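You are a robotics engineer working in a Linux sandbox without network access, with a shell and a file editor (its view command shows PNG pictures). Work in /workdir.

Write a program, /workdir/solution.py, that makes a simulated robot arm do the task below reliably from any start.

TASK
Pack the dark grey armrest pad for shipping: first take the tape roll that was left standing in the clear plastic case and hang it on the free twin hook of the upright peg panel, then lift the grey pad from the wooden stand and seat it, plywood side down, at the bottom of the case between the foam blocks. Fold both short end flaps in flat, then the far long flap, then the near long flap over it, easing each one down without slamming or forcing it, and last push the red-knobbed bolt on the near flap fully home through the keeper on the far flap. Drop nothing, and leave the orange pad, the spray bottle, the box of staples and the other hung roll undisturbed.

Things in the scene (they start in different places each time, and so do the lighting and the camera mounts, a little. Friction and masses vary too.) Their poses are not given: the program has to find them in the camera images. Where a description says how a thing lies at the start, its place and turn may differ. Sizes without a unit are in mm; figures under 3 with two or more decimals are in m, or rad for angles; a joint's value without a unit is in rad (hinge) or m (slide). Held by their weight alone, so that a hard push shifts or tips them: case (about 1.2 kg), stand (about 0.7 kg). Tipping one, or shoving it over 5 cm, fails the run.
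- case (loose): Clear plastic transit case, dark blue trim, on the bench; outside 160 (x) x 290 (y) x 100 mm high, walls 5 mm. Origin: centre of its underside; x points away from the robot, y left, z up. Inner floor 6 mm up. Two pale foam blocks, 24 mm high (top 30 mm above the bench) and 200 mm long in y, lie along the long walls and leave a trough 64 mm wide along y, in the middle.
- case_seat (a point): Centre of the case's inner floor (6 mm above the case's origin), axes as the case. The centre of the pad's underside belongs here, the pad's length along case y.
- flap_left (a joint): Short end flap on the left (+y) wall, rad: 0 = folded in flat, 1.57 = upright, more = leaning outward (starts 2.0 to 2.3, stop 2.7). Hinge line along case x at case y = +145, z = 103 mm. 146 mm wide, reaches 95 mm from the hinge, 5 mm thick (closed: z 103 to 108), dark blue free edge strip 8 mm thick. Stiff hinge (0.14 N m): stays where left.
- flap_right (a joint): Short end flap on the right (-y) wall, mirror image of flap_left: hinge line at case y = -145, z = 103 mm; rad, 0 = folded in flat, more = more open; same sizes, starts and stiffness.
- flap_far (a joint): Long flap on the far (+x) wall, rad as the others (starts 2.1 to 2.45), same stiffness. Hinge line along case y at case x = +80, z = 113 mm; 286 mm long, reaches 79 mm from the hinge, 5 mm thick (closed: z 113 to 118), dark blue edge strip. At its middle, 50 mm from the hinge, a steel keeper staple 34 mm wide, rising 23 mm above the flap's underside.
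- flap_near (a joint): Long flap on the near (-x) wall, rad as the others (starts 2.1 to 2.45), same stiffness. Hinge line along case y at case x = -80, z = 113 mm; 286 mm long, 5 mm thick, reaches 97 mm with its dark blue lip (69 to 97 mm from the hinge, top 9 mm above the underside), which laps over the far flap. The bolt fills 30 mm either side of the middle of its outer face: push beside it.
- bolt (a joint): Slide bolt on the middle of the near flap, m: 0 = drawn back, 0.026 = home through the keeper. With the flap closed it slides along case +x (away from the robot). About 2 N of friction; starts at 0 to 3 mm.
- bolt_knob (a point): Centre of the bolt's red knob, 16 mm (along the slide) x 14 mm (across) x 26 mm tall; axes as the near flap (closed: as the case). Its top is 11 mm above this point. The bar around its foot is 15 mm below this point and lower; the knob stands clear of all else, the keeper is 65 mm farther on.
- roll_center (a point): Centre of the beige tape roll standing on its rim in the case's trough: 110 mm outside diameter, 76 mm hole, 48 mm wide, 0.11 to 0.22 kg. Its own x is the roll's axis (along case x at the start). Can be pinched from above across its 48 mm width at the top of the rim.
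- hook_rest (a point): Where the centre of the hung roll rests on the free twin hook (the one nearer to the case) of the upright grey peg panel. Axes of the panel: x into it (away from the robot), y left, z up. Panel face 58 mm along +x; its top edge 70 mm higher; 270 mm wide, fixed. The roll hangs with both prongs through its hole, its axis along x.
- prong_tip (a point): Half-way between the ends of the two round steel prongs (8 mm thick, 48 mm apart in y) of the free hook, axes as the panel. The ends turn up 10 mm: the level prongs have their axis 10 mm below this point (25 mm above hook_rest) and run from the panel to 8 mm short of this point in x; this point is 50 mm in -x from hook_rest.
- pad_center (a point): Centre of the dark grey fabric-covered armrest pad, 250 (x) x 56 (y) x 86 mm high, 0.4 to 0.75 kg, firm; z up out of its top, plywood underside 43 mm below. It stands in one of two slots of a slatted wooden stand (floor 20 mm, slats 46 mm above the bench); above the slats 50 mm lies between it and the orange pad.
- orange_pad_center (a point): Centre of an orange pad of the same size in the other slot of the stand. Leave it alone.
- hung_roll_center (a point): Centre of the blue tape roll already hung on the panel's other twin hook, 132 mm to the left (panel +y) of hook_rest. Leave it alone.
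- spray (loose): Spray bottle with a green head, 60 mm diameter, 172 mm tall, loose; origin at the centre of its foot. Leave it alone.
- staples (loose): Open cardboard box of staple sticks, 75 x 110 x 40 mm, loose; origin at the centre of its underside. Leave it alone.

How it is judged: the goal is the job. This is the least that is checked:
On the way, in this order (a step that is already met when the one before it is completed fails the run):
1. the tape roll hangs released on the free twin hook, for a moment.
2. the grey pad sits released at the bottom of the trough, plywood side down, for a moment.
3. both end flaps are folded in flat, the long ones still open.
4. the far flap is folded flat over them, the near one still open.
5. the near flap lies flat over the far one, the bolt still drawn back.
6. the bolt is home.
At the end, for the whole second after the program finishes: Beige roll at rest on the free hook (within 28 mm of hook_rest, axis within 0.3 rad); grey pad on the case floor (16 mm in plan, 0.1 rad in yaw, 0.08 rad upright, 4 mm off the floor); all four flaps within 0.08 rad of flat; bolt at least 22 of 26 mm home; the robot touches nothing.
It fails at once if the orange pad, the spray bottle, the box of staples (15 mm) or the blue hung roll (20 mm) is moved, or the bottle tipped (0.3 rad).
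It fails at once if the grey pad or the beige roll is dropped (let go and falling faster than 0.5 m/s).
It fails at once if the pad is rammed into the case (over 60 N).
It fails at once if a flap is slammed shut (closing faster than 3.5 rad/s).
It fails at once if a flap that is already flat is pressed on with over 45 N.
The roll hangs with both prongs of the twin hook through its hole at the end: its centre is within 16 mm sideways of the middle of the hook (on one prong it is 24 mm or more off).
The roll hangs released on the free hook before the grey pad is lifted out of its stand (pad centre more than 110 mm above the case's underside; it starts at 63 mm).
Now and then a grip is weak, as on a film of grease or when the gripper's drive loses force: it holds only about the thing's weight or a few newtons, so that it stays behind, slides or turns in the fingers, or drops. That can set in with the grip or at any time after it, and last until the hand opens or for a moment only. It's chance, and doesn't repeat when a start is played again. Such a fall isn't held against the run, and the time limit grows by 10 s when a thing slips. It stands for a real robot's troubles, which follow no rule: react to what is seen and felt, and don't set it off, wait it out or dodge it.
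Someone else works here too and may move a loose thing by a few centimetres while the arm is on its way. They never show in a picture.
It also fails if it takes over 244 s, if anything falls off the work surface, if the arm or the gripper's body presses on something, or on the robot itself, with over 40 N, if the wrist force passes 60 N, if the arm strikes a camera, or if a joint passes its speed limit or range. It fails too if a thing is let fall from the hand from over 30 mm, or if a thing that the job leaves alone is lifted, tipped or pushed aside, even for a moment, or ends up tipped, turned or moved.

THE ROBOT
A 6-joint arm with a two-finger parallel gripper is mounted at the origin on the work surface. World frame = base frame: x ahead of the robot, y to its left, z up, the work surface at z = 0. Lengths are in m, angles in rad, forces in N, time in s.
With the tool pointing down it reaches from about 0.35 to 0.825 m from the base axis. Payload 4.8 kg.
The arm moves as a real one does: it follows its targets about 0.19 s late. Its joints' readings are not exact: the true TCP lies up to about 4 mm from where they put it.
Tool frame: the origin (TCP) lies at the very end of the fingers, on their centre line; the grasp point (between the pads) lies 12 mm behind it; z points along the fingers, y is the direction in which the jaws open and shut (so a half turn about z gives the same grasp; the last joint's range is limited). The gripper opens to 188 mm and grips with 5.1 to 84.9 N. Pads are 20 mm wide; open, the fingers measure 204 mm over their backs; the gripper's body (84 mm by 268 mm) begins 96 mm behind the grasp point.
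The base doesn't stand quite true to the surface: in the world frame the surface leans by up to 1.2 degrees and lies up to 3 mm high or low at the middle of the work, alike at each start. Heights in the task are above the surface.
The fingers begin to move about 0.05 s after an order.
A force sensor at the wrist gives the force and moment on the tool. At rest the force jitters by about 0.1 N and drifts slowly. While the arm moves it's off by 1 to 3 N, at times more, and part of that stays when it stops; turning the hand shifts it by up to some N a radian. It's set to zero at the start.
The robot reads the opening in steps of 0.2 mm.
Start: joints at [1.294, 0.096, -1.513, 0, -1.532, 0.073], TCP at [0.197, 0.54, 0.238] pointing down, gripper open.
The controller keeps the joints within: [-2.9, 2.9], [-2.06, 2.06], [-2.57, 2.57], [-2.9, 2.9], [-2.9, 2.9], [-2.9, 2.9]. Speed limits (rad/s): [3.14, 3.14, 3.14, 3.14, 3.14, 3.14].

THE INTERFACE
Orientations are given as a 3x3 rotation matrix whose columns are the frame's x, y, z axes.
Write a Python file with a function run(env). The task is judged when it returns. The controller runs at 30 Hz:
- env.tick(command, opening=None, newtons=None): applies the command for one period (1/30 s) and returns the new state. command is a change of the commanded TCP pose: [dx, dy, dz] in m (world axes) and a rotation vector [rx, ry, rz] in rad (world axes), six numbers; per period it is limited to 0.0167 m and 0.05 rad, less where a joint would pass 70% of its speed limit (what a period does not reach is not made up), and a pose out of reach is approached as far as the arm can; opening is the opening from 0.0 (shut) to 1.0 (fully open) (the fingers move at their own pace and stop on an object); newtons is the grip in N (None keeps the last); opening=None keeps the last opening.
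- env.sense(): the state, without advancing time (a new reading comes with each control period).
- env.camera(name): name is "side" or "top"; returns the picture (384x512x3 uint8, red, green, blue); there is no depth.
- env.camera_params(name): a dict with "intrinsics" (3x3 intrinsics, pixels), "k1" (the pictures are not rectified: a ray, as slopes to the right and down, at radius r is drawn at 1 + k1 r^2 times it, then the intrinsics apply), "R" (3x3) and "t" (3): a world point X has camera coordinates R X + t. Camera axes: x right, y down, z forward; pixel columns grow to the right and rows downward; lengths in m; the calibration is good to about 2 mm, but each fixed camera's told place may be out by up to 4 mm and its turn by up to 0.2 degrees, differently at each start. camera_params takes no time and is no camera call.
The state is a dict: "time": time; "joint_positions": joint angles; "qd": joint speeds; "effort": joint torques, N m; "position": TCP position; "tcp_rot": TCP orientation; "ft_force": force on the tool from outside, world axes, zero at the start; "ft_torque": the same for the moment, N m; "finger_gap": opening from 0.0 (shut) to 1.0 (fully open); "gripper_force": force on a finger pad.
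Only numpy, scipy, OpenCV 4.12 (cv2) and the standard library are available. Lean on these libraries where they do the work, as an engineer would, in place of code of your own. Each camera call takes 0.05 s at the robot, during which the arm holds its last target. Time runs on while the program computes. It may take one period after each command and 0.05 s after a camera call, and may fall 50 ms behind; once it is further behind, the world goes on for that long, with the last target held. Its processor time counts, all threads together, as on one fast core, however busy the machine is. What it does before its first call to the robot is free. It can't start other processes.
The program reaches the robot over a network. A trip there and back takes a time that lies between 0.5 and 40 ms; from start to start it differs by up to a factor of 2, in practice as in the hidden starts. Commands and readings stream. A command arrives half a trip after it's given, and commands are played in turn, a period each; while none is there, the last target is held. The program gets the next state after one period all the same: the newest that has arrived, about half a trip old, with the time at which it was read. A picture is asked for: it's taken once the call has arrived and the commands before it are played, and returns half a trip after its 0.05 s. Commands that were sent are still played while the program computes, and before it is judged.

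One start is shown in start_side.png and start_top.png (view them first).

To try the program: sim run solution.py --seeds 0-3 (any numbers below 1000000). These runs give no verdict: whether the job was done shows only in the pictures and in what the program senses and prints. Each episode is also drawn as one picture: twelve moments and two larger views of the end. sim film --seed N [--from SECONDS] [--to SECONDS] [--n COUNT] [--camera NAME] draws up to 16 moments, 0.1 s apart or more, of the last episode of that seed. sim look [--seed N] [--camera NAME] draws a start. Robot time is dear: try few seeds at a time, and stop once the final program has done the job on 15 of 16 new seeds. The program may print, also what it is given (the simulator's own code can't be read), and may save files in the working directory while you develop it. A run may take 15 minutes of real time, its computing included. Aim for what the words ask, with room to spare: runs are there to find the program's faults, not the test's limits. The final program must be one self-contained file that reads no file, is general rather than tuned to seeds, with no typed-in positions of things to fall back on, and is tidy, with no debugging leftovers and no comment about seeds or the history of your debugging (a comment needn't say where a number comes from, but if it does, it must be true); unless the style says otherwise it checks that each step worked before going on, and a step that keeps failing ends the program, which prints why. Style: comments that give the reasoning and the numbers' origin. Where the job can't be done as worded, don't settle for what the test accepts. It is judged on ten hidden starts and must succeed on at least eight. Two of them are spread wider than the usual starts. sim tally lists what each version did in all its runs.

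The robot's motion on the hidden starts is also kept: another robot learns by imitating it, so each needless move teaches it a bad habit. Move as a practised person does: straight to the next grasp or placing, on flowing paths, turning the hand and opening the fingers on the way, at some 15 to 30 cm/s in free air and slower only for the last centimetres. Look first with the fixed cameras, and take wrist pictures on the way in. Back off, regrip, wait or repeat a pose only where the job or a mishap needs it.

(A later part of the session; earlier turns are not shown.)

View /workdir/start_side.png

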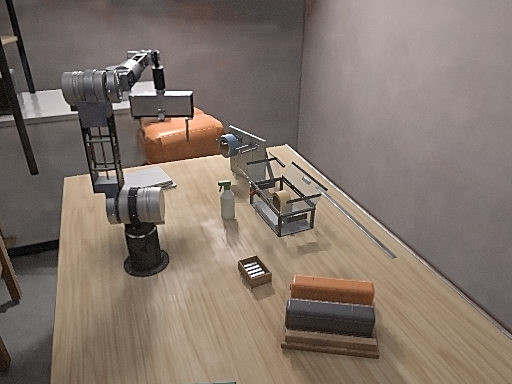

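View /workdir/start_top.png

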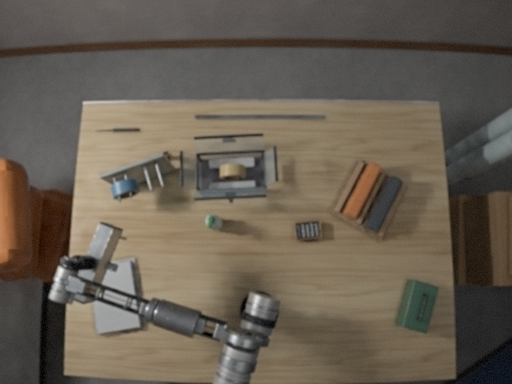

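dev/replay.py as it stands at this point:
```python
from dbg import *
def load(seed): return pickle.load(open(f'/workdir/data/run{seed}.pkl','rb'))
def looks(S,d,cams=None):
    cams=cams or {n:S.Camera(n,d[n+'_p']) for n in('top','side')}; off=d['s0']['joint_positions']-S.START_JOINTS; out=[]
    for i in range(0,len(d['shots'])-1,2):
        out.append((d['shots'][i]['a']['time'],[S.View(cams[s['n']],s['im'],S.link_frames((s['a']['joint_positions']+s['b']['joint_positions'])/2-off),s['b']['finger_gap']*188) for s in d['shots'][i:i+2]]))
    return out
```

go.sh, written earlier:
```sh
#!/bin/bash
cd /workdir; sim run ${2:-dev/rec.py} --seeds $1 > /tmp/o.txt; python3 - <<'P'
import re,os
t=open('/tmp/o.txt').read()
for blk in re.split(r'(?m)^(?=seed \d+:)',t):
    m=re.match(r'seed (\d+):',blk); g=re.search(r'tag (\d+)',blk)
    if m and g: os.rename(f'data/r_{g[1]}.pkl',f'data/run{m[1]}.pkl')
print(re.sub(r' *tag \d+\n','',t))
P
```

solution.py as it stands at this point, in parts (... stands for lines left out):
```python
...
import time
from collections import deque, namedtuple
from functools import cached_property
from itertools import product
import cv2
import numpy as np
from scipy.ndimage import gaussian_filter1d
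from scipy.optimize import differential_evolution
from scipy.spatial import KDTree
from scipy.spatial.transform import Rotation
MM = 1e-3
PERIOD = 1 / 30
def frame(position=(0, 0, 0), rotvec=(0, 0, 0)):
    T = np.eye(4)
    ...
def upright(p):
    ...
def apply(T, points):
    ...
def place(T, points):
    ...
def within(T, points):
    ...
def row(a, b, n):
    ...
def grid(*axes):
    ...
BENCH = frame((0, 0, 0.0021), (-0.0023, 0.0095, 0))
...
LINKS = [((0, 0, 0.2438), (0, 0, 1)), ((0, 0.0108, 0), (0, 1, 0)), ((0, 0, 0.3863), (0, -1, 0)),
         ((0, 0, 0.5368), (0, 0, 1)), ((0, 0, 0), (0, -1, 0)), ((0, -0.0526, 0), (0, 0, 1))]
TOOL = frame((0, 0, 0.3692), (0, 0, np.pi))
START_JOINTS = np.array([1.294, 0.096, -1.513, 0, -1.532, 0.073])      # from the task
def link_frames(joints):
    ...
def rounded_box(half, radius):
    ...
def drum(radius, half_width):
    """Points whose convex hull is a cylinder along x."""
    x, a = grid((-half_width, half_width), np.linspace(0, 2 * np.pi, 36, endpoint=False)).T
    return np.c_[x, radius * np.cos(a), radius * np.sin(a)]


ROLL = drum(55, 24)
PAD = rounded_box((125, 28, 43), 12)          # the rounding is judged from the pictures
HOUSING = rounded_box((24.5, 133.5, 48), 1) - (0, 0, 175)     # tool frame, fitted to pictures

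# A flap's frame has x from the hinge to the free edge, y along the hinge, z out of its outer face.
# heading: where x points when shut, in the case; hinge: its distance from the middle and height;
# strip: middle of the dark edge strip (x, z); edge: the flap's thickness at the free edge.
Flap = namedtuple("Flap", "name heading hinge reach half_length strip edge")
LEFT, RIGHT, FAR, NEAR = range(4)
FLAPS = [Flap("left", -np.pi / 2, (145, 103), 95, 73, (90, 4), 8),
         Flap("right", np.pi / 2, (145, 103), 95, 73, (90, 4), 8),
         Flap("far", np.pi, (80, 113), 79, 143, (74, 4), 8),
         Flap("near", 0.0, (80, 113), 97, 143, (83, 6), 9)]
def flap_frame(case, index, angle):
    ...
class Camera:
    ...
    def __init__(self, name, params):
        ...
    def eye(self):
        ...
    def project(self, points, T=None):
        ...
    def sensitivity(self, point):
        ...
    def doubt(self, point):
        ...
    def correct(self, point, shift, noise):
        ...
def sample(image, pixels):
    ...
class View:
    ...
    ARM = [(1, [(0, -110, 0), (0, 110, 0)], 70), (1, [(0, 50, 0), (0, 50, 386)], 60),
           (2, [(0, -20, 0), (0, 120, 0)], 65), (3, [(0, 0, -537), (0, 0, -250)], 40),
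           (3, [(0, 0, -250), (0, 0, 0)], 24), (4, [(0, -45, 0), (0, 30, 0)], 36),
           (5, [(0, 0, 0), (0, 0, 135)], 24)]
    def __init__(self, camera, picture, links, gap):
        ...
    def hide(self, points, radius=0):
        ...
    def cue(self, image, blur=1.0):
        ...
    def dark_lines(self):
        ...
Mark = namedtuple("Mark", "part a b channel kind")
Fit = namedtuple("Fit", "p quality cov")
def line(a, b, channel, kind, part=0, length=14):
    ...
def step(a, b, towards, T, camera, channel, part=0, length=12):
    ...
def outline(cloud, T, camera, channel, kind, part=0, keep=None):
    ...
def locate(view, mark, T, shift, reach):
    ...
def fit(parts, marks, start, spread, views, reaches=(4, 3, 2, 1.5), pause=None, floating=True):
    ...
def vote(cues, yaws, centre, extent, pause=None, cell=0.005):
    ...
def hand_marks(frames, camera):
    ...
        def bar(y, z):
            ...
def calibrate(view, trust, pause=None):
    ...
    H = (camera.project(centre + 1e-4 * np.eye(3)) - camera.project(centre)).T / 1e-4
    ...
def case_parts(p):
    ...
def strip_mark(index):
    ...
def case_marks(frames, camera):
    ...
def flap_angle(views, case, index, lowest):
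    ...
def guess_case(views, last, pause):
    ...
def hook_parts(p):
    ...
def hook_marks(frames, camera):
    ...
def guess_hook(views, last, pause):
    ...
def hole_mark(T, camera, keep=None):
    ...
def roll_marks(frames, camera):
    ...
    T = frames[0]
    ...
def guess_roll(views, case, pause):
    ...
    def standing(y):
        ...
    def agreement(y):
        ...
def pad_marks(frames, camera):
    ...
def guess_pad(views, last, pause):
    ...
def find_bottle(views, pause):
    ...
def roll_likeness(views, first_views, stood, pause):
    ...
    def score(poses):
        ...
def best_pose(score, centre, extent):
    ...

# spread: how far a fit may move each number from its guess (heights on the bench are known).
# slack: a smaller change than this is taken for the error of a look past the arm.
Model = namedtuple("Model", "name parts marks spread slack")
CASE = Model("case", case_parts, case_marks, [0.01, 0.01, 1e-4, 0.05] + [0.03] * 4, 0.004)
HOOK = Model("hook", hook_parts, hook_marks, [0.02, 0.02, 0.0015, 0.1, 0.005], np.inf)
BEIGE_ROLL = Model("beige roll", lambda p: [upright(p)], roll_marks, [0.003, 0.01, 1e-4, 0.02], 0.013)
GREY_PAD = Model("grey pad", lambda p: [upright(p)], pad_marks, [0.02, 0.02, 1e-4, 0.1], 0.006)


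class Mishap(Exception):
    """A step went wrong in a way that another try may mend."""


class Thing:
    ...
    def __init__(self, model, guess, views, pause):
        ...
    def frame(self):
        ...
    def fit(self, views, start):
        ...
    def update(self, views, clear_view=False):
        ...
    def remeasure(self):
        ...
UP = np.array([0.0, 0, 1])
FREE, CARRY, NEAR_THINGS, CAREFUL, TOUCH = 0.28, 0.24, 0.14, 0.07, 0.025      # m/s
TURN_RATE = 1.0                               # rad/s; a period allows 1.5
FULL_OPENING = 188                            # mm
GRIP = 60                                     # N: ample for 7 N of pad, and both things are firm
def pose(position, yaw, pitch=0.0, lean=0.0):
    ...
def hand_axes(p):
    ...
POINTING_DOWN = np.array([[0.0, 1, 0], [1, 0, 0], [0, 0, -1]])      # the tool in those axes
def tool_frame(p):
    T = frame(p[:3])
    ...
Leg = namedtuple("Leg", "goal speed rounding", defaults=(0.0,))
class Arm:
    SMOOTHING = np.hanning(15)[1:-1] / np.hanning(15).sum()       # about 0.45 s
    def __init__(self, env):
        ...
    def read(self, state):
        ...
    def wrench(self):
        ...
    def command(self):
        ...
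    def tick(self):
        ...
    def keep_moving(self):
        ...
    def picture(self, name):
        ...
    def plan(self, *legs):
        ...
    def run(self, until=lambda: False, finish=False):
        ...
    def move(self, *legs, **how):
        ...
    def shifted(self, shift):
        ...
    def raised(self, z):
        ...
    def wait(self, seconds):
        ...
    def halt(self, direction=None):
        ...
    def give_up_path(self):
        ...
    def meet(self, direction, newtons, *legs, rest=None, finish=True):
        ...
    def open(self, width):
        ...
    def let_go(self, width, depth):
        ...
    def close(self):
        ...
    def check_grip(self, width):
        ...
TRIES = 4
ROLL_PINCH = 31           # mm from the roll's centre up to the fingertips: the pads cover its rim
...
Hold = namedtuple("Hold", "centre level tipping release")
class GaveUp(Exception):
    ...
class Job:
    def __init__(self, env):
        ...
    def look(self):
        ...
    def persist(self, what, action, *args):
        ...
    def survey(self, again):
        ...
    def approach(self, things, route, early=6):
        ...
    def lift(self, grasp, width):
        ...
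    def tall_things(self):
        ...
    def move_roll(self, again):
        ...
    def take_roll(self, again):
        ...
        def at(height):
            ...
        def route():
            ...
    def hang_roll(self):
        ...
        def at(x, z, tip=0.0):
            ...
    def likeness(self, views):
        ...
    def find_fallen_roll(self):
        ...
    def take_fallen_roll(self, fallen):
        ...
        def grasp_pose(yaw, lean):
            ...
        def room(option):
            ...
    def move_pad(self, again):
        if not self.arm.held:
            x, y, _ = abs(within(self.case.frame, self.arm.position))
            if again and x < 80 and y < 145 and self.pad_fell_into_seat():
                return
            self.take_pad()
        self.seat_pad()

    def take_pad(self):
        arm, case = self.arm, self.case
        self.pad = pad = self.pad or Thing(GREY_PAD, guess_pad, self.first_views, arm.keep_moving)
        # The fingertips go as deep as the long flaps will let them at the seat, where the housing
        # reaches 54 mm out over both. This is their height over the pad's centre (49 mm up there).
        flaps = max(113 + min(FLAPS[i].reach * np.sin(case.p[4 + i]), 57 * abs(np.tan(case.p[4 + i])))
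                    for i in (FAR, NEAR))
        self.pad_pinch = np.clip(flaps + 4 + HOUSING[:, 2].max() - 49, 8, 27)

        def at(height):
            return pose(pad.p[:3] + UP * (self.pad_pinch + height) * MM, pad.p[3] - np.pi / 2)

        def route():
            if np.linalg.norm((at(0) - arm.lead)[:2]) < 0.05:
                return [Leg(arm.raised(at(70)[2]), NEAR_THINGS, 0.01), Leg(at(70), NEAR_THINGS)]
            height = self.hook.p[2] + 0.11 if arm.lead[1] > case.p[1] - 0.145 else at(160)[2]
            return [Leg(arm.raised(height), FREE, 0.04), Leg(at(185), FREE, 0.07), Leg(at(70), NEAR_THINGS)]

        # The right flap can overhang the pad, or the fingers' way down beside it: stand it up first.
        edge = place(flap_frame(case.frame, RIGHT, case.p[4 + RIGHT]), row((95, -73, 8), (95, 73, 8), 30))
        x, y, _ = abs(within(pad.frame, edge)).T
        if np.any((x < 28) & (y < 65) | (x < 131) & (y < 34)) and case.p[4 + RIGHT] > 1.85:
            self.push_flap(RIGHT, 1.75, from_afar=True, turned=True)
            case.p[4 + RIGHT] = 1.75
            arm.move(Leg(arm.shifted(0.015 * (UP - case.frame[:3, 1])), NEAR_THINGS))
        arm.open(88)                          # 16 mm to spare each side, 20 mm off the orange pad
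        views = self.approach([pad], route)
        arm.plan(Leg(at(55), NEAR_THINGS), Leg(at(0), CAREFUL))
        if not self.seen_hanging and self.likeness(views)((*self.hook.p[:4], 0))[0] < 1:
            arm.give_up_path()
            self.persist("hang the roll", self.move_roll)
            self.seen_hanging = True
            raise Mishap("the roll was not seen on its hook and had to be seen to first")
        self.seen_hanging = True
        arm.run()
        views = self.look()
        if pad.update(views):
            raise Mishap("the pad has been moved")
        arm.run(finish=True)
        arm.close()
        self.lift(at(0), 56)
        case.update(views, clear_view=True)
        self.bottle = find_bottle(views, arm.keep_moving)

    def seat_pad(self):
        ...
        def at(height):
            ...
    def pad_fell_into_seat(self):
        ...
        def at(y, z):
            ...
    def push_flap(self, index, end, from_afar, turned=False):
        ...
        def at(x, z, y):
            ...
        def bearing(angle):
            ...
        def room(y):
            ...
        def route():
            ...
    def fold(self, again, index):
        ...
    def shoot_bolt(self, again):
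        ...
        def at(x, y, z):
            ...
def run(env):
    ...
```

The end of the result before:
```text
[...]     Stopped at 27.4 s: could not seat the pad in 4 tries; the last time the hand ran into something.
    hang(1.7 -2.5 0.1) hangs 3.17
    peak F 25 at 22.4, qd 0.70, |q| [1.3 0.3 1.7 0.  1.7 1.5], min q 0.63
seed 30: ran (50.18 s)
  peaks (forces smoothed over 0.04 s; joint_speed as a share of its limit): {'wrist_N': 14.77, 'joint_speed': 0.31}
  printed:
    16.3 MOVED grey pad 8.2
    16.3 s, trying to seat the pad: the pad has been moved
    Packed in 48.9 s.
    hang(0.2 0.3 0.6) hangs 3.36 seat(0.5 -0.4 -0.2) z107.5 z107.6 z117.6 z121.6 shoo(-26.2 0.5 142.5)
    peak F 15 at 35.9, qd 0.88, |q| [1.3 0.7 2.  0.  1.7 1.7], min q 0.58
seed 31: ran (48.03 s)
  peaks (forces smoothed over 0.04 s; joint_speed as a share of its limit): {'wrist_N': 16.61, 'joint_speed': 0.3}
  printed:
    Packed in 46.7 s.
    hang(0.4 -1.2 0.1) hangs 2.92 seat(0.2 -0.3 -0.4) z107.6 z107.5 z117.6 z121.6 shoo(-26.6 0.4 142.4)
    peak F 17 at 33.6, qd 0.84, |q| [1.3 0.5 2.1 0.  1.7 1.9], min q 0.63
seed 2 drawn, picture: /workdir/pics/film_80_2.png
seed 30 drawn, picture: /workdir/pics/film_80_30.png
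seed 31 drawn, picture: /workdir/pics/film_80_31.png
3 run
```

```bash
cd /workdir && sim film --seed 2 --from 13 --to 21 --n 12 --camera side; cd dev; python3 plot.py 30 | sed -n '/take_pad/,/seat_pad/p'; python3 plot.py 2 12 28 | tail -32
```

View /workdir/pics/film_80_2.png

View /tmp/plot.png

```text
picture: /workdir/pics/part_0_2.png
11.3 >take_pad
11.4 grey pad 555.5 -340.4 63.0 89.9 q0.73
15.2 grey pad 554.5 -340.7 63.0 78.9 q0.66
15.2 grey pad 554.4 -340.8 63.0 78.6 q0.67
16.3 grey pad 562.1 -337.0 63.0 126.2 q0.61
16.3 grey pad 562.1 -337.0 63.0 125.8 q0.61
16.9 >take_pad
17.5 grey pad 561.9 -337.2 63.0 124.0 q0.58
17.5 grey pad 561.9 -337.2 63.0 124.0 q0.58
18.6 grey pad 561.6 -337.3 63.0 122.8 q0.63
18.6 grey pad 561.6 -337.5 63.0 122.4 q0.65
20.1 case 625.6 98.5 -0.0 27.0 2027.8 2245.9 2097.4 2421.4 q0.99
20.1 case 625.6 98.5 -0.0 27.0 2027.7 2246.0 2097.5 2421.4 q0.99
20.1 >seat_pad
4.1 case 564.0 -97.6 -0.0 -95.3 2180.4 2221.1 2180.7 2445.6 q0.94
4.2 beige roll 563.9 -76.9 61.0 -105.2 q0.77
4.2 beige roll 565.4 -74.4 61.0 -130.9 q0.77
6.4 calibrate [0. 0.] 0.00
6.4 calibrate [0. 0.] 0.00
6.4 case 561.3 -98.3 -0.0 -95.8 2179.2 2222.4 2199.4 2432.6 q0.93
6.5 hook 399.1 425.4 174.5 139.0 -5.3 q0.95
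6.5 beige roll 565.7 -68.3 61.0 -148.3 q0.77
6.5 >hang_roll
12.7 >take_pad
12.7 grey pad 514.4 -357.7 63.0 64.7 q0.75
16.0 case 561.0 -98.6 -0.0 -97.4 2178.5 2219.7 2204.6 2442.0 q0.91
16.1 case 561.0 -98.6 -0.0 -97.4 2178.6 2219.7 2204.6 2442.1 q0.91
18.5 grey pad 514.5 -356.6 63.0 67.3 q0.75
18.5 grey pad 514.5 -356.7 63.0 67.1 q0.75
19.6 grey pad 513.5 -357.7 63.0 54.8 q0.62
19.6 grey pad 513.7 -357.7 63.0 56.6 q0.65
20.6 >take_pad
20.9 grey pad 513.8 -357.7 63.0 54.0 q0.64
21.0 grey pad 513.8 -357.4 63.0 58.3 q0.65
22.2 grey pad 513.8 -357.6 63.0 58.4 q0.66
22.2 grey pad 513.7 -357.8 63.0 56.1 q0.67
23.1 >take_pad
23.5 grey pad 513.4 -357.5 63.0 62.3 q0.63
23.6 grey pad 513.6 -357.4 63.0 64.8 q0.66
24.7 grey pad 514.6 -357.2 63.0 58.1 q0.62
24.7 grey pad 514.5 -357.7 63.0 52.6 q0.63
25.7 >take_pad
26.0 grey pad 513.5 -357.4 63.0 61.9 q0.62
26.1 grey pad 513.5 -357.3 63.0 63.2 q0.65
27.3 grey pad 514.7 -356.8 63.0 64.1 q0.55
27.3 grey pad 513.5 -357.8 63.0 58.3 q0.67
```

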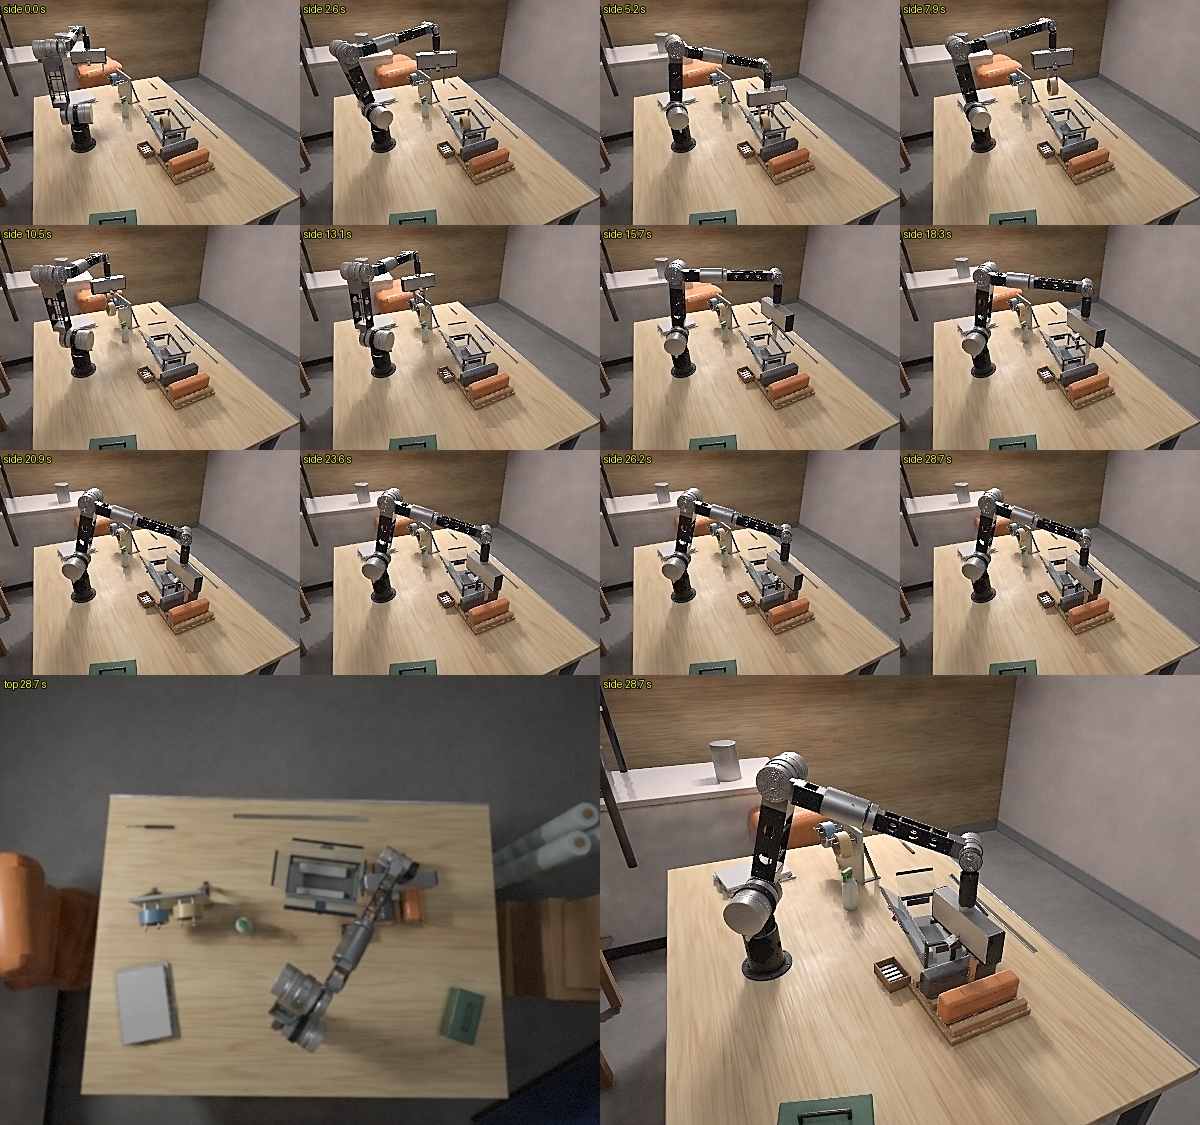

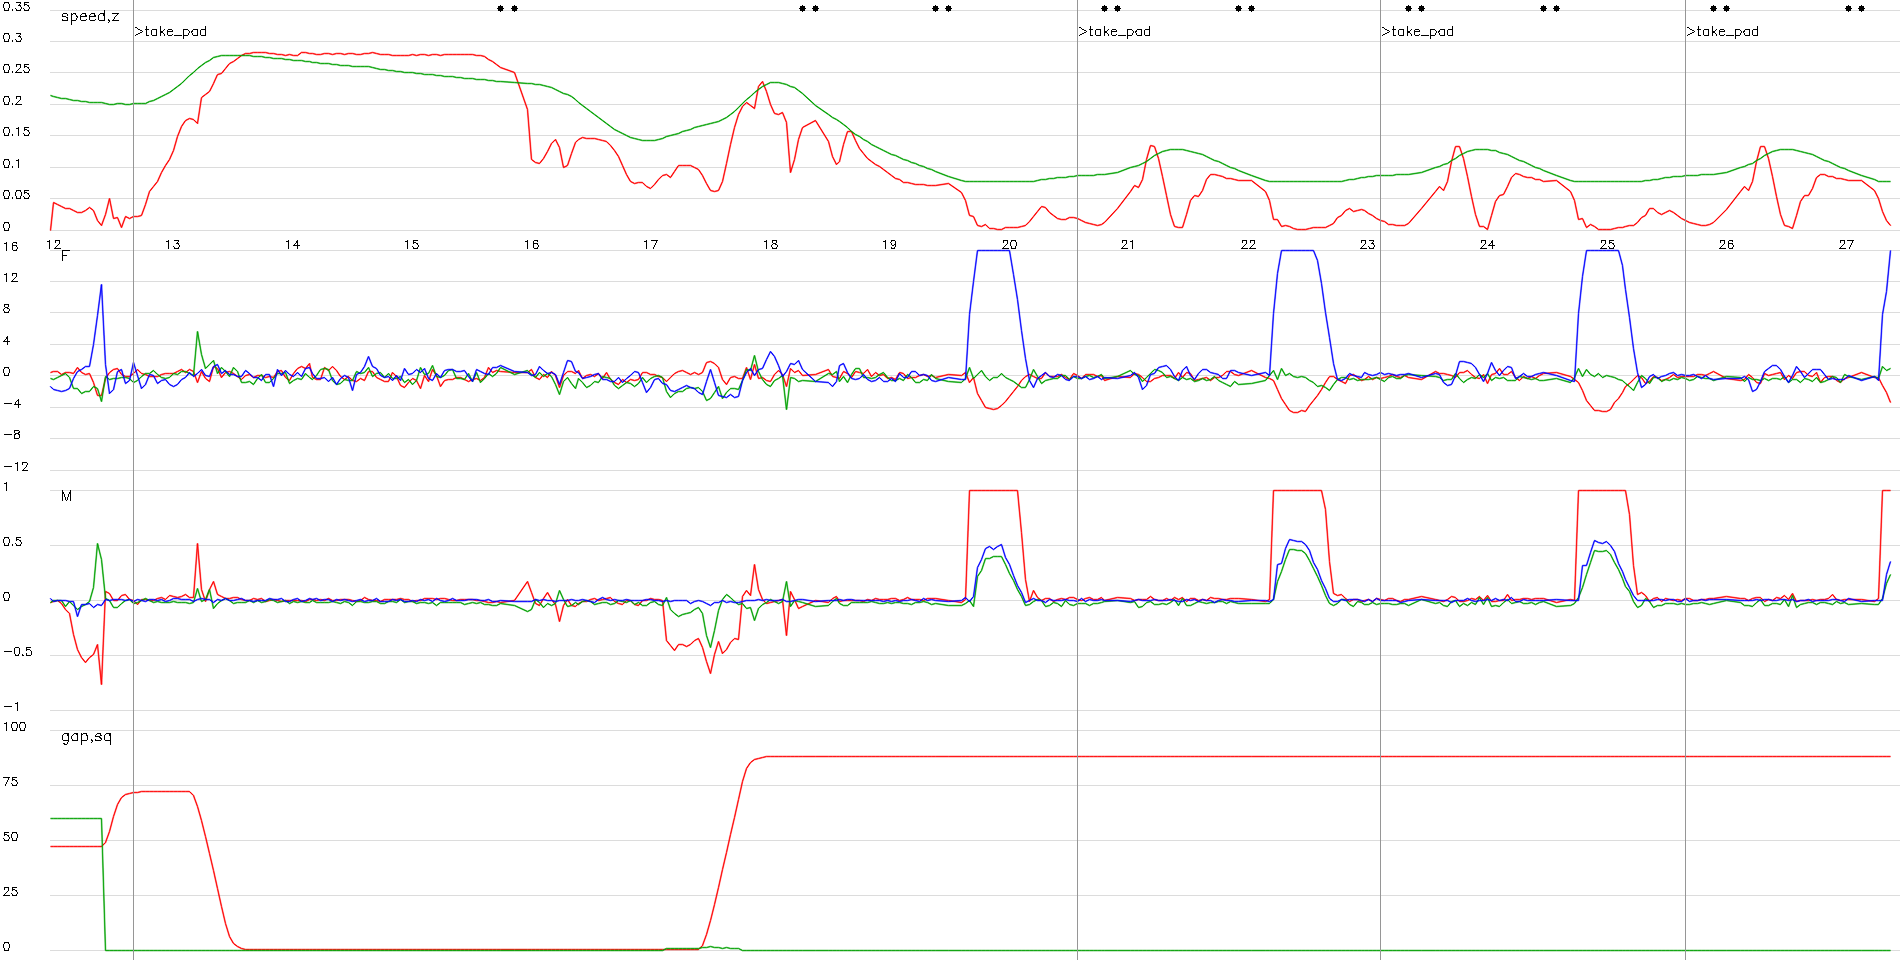

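```bash
cd /workdir/dev && cat > t1.py <<'E'
from replay import *
S=module('/workdir/solution.py'); rec=hook(S)
d=load(2); off=d['s0']['joint_positions']-S.START_JOINTS; case=[e for e in d['ev'] if e[1]=='case'][-1][2][0]
for l in d['log']:
    if 22.1<l['time']<22.5:
        T=S.link_frames(l['joint_positions']-off)[-1]; F,M=l['ft_force'],l['ft_torque']; r=np.cross(F,M)/(F@F); r=r+F*((0.125-0.27-r[2])/F[2])
        print('%.2f'%l['time'],S.within(S.upright(case),T[:3,3]).round(1),F.round(1),S.within(S.upright(case),T[:3,3]+r+[0,0,.27]).round(),S.within(T,T[:3,3]+r+[0,0,.27]).round())
L=looks(S,d); print(S.flap_angle(L[-1][1],case,1,1.0))
d=load(30); L=looks(S,d); ims=[]
for t,vs in L:
    if t<19 and (t>15 or t<1):
        rec.clear(); r=S.fit(S.GREY_PAD.parts,S.pad_marks,[.5555,-.3404,.063,.09],S.GREY_PAD.spread,vs,(3,2,1.5)); print(t,r.p*1e3,r.quality)
        ims.append(np.hstack([draw(S,rec,v,4,(120,80)) for v in vs]))
sheet(ims,'/tmp/a.png',2)
E
python3 t1.py
```

View /tmp/a.png

```text
22.17 [ -21.1 -262.7   81.6] [-0.3 -0.5  0.4] [ 93. -31. 207.] [ 150. -210. -125.]
22.20 [ -21.2 -262.7   80.1] [-0.3 -0.   0. ] [4544.  224.  205.] [4584.  256. -129.]
22.23 [ -21.2 -262.6   79.5] [-0.7  0.7  8. ] [ -23. -129.  204.] [  19. -132. -125.]
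22.27 [ -20.6 -262.8   79.5] [-1.8 -0.4 13. ] [ -25. -143.  205.] [  15. -118. -125.]
22.30 [ -20.6 -262.8   79.3] [-2.9  0.9 18.6] [ -24. -144.  204.] [  16. -118. -125.]
22.33 [ -20.4 -262.9   79.3] [-3.7  0.1 21.8] [ -24. -144.  204.] [  16. -118. -125.]
22.37 [ -20.3 -262.9   79.3] [-4.5  0.3 24.3] [ -24. -144.  204.] [  16. -118. -125.]
22.40 [ -20.3 -263.    79.3] [-4.6 -0.1 24.1] [ -23. -142.  204.] [  17. -120. -125.]
22.43 [ -20.3 -263.    79.2] [-4.7 -0.2 24.1] [ -23. -142.  204.] [  18. -119. -125.]
22.47 [ -20.3 -263.    79.3] [-4.5 -0.2 23.7] [ -24. -142.  204.] [  17. -120. -125.]
1.574999999999998
0.025 [ 555.805 -339.      62.998   91.934] 0.7306941223144531
16.075 [ 561.665 -337.072   62.999  124.408] 0.6114444318025009
17.3417 [ 561.608 -337.317   62.999  121.702] 0.6400301361083984
18.4417 [ 561.552 -337.541   62.999  120.305] 0.6404344852154071
```

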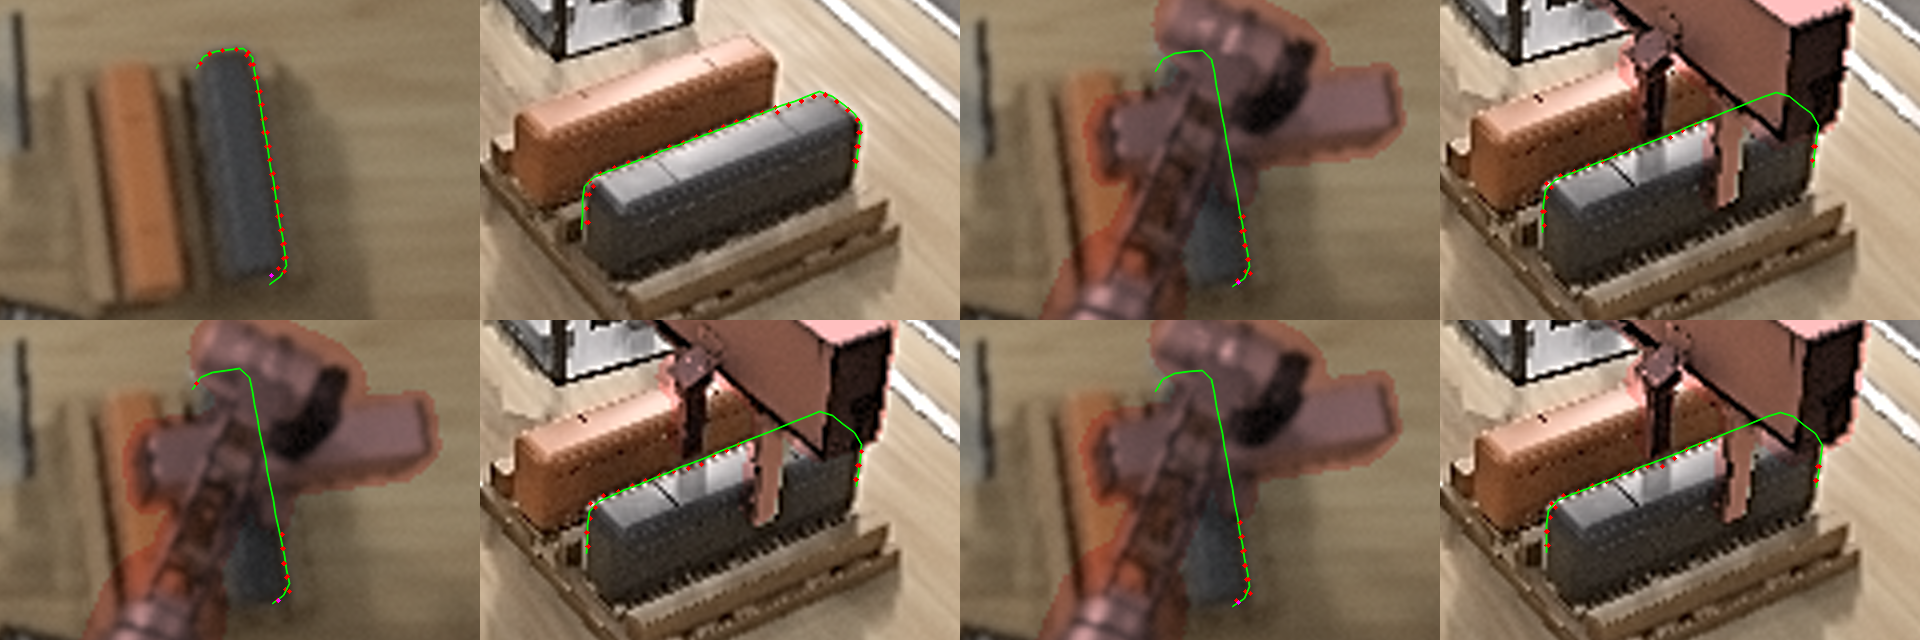

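```bash
cd /workdir/dev && cat > t1.py <<'E'
from replay import *
for s in [0,1,5,6,15,17,21,30,31]:
    d=load(s); f=[e[0] for e in d['ev'] if e[1]=='>fold']; C=[e for e in d['ev'] if e[1]=='case']
    a=[e for e in C if e[0]<f[0]][-1][2][0]; b=[e for e in C if f[0]<e[0]<f[2]][-1][2][0]
    z=min(l['position'][2] for l in d['log'] if f[0]-2<l['time']<f[0]+1)
    print(s,a[4:].round(2),(b-a)[6:].round(3),'tips z %.0f'%(z*1e3+3.5))
E
python3 t1.py
```

```text
0 [2.24 2.25 2.18 2.31] [-0.003  0.005] tips z 61
1 [2.15 2.1  2.09 2.32] [0.046 0.026] tips z 57
5 [2.23 2.09 2.24 2.29] [ 0.006 -0.006] tips z 55
6 [2.08 2.23 2.22 2.22] [-0.013  0.008] tips z 63
15 [2.04 1.98 2.17 2.3 ] [-0.005 -0.01 ] tips z 59
17 [2.07 2.16 2.22 2.35] [ 0.002 -0.001] tips z 61
21 [2.04 2.16 2.14 2.11] [-0.006  0.009] tips z 71
30 [2.02 2.26 2.1  2.42] [ 0.041 -0.002] tips z 55
31 [2.16 2.15 2.25 2.19] [0.008 0.001] tips z 67
```

```bash
cd /workdir && cat > dev/ed.py <<'E'
class Ed:
    def __init__(s,p='/workdir/solution.py'): s.p=p; s.s=open(p).read()
    def __call__(s,a,b,n=1):
        assert s.s.count(a)==n,(s.s.count(a),a); s.s=s.s.replace(a,b)
    def between(s,a,b,new):
        i=s.s.index(a); j=s.s.index(b,i); s.s=s.s[:i]+new+s.s[j:]
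    def save(s): open(s.p,'w').write(s.s)
E
cd dev && python3 - <<'E'
from ed import Ed
e=Ed()
e("pad_marks, [0.02, 0.02, 1e-4, 0.1], 0.006)","pad_marks, [0.02, 0.02, 1e-4, 0.1], 0.013)")
e("# tool frame, fitted to pictures\n","# tool frame, fitted to pictures\nFINGER_LENGTH = 118       # mm from the tips to where the housing was felt to touch a flap\n")
e.between("    def take_pad(self):","        views = self.approach([pad], route)",'''    def clear_right_flap(self):
        """The right flap can overhang the pad, or a finger's way down beside it: stand it up."""
        arm, case = self.arm, self.case
        edge = place(flap_frame(case.frame, RIGHT, case.p[4 + RIGHT]), grid([95], row(-73, 73, 30), [8]))
        x, y, _ = abs(within(self.pad.frame, edge)).T
        if np.any((x < 28) & (y < 65) | (x < 131) & (y < 34)) and case.p[4 + RIGHT] > 1.85:
            self.push_flap(RIGHT, 1.8, from_afar=True, turned=True)
            case.p[4 + RIGHT] = 1.8
            back = arm.shifted(-0.02 * case.frame[:3, 1])
            arm.move(Leg(back, NEAR_THINGS, 0.01), Leg(back + pose(0.045 * UP, 0), NEAR_THINGS), finish=True)

    def take_pad(self):
        arm, case = self.arm, self.case
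        self.pad = pad = self.pad or Thing(GREY_PAD, guess_pad, self.first_views, arm.keep_moving)
        self.clear_right_flap()
        # The fingertips go as far down the pad as keeps the housing off the flaps: off the right
        # one here, and at the seat off the long ones, over which it reaches 54 mm. Rather than hold
        # less than 19 mm of the pad, it may ease a steep flap a little wider.
        angles = case.p[4:]
        needed = [103 + 95 * np.sin(angles[RIGHT]) - 63]
        needed += [113 + min(FLAPS[i].reach * np.sin(angles[i]), -54 * np.tan(angles[i])) - 49
                   for i in (FAR, NEAR)]
        self.pad_pinch = np.clip(max(needed) + 3 - FINGER_LENGTH, 8, 24)      # mm over its centre

        def at(height):
            return pose(pad.p[:3] + UP * (self.pad_pinch + height) * MM, pad.p[3] - np.pi / 2)

        def route():
            if np.linalg.norm((at(0) - arm.lead)[:2]) < 0.08:
                return [Leg(arm.raised(at(70)[2]), NEAR_THINGS, 0.01),
                        Leg(np.maximum(at(70), at(0) + pose(UP * (arm.lead - at(20))[2], 0)), NEAR_THINGS, 0.02),
                        Leg(at(70), NEAR_THINGS)]
            return [Leg(arm.raised(self.hook.p[2] + 0.11), FREE, 0.04), Leg(at(185), FREE, 0.07),
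                    Leg(at(70), NEAR_THINGS)]

        arm.open(88)                          # 16 mm to spare each side, 20 mm off the orange pad
''')
e('''            if np.linalg.norm((at(0) - arm.lead)[:2]) < 0.08:
                return [Leg(arm.raised(at(70)[2]), NEAR_THINGS, 0.01),
                        Leg(np.maximum(at(70), at(0) + pose(UP * (arm.lead - at(20))[2], 0)), NEAR_THINGS, 0.02),
                        Leg(at(70), NEAR_THINGS)]
''','''            if np.linalg.norm((at(0) - arm.lead)[:2]) < 0.12:
                clear = arm.raised(at(70)[2])
                return [Leg(clear, NEAR_THINGS, 0.01), Leg(at((clear - at(0))[2] / MM), NEAR_THINGS, 0.02),
                        Leg(at(70), NEAR_THINGS)]
''')
e.save()
E
cd ..; dev/go.sh 2,32,33,34
```

```text
seed 2: ran (51.55 s, 0.05 s of it while the program computed)
  peaks (forces smoothed over 0.04 s; joint_speed as a share of its limit): {'wrist_N': 14.9, 'joint_speed': 0.3}
  printed:
    Packed in 50.2 s.
    hang(1.7 -2.5 0.1) hangs 3.15 seat(0.4 -0.2 -0.5) z107.6 z107.5 z117.6 z121.6 shoo(-26.9 -0.6 142.7)
    peak F 15 at 46.2, qd 0.84, |q| [1.3 0.5 2.1 0.  1.7 1.9], min q 0.61
seed 32: ran (47.3 s)
  peaks (forces smoothed over 0.04 s; joint_speed as a share of its limit): {'wrist_N': 14.73, 'joint_speed': 0.28}
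  printed:
    Packed in 46.0 s.
    hang(0.1 -0.5 -0.1) hangs 2.94 seat(0.3 -0.2 -0.2) z107.5 z107.6 z117.6 z121.5 shoo(-26.1 0.3 142.5)
    peak F 16 at 27.8, qd 0.79, |q| [1.3 0.6 2.1 0.  1.7 1.7], min q 0.75
seed 33: ran (49.37 s)
  peaks (forces smoothed over 0.04 s; joint_speed as a share of its limit): {'wrist_N': 14.85, 'joint_speed': 0.33}
  printed:
    Packed in 48.0 s.
    hang(2.5 -3.4 0.3) hangs 3.25 seat(0.3 -0.2 -0.2) z107.6 z107.6 z117.6 z121.6 shoo(-25.3 0.5 142.5)
    peak F 15 at 34.8, qd 0.92, |q| [1.3 0.7 2.  0.  1.7 1.9], min q 0.68
seed 34: ran (38.02 s, 0.05 s of it while the program computed)
  peaks (forces smoothed over 0.04 s; joint_speed as a share of its limit): {'wrist_N': 14.61, 'joint_speed': 0.31}
  printed:
    3.9 MOVED case 4.6
    34.3 s, trying to fold the far flap: the hand ran into something
    Traceback (most recent call last):
      File "/workdir/dev/rec.py", line 52, in run
        try: S.run(px)
             ~~~~~^^^^
      File "/workdir/solution.py", line 1358, in run
        job.persist(f"fold the {FLAPS[index].name} flap", job.fold, index)
        ~~~~~~~~~~~^^^^^^^^^^^^^^^^^^^^^^^^^^^^^^^^^^^^^^^^^^^^^^^^^^^^^^^
      File "/workdir/solution.py", line 914, in persist
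        return action(attempt > 0, *args)
      File "/workdir/dev/rec.py", line 21, in g
        J[0]=self; cur[0]=name; px.ev.append((px.t,'>'+name,[x for x in a if isinstance(x,int)],len(px.shots))); r=f(self,*a,**k)
                                                                                                                   ~^^^^^^^^^^^^^
      File "/workdir/solution.py", line 1317, in fold
        case.p[4 + index] = flap_angle(self.look(), case.p, index, case.p[4 + index] - 0.1)
                            ~~~~~~~~~~^^^^^^^^^^^^^^^^^^^^^^^^^^^^^^^^^^^^^^^^^^^^^^^^^^^^^
      File "/workdir/solution.py", line 436, in flap_angle
        return angles[sum(sample(view.dark_lines, view.camera.project(points)).mean(axis=1)
                      ~~~^^^^^^^^^^^^^^^^^^^^^^^^^^^^^^^^^^^^^^^^^^^^^^^^^^^^^^^^^^^^^^^^^^
      File "/workdir/solution.py", line 436, in <genexpr>
        return angles[sum(sample(view.dark_lines, view.camera.project(points)).mean(axis=1)
                                                  ~~~~~~~~~~~~~~~~~~~^^^^^^^^
      File "/workdir/solution.py", line 142, in project
        q = apply(self.T if T is None else T, points)
      File "/workdir/solution.py", line 45, in apply
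        return np.asarray(points) @ T[:3, :3].T + T[:3, 3]
               ~~~~~~~~~~~~~~~~~~~^~~~~~~~~~~~~
    ValueError: matmul: Input operand 1 has a mismatch in its core dimension 0, with gufunc signature (n?,k),(k,m?)->(n?,m?) (size 3 is different from 0)
    
    hang(0.9 -0.4 1.0) hangs 2.93 seat(0.2 -0.4 -0.4) z107.6 z107.5
    peak F 20 at 34.3, qd 0.86, |q| [1.3 0.7 1.7 0.1 2.  2. ], min q 0.67
seed 2 drawn, picture: /workdir/pics/film_84_2.png
seed 32 drawn, picture: /workdir/pics/film_84_32.png
seed 33 drawn, picture: /workdir/pics/film_84_33.png
seed 34 drawn, picture: /workdir/pics/film_84_34.png
4 run
```

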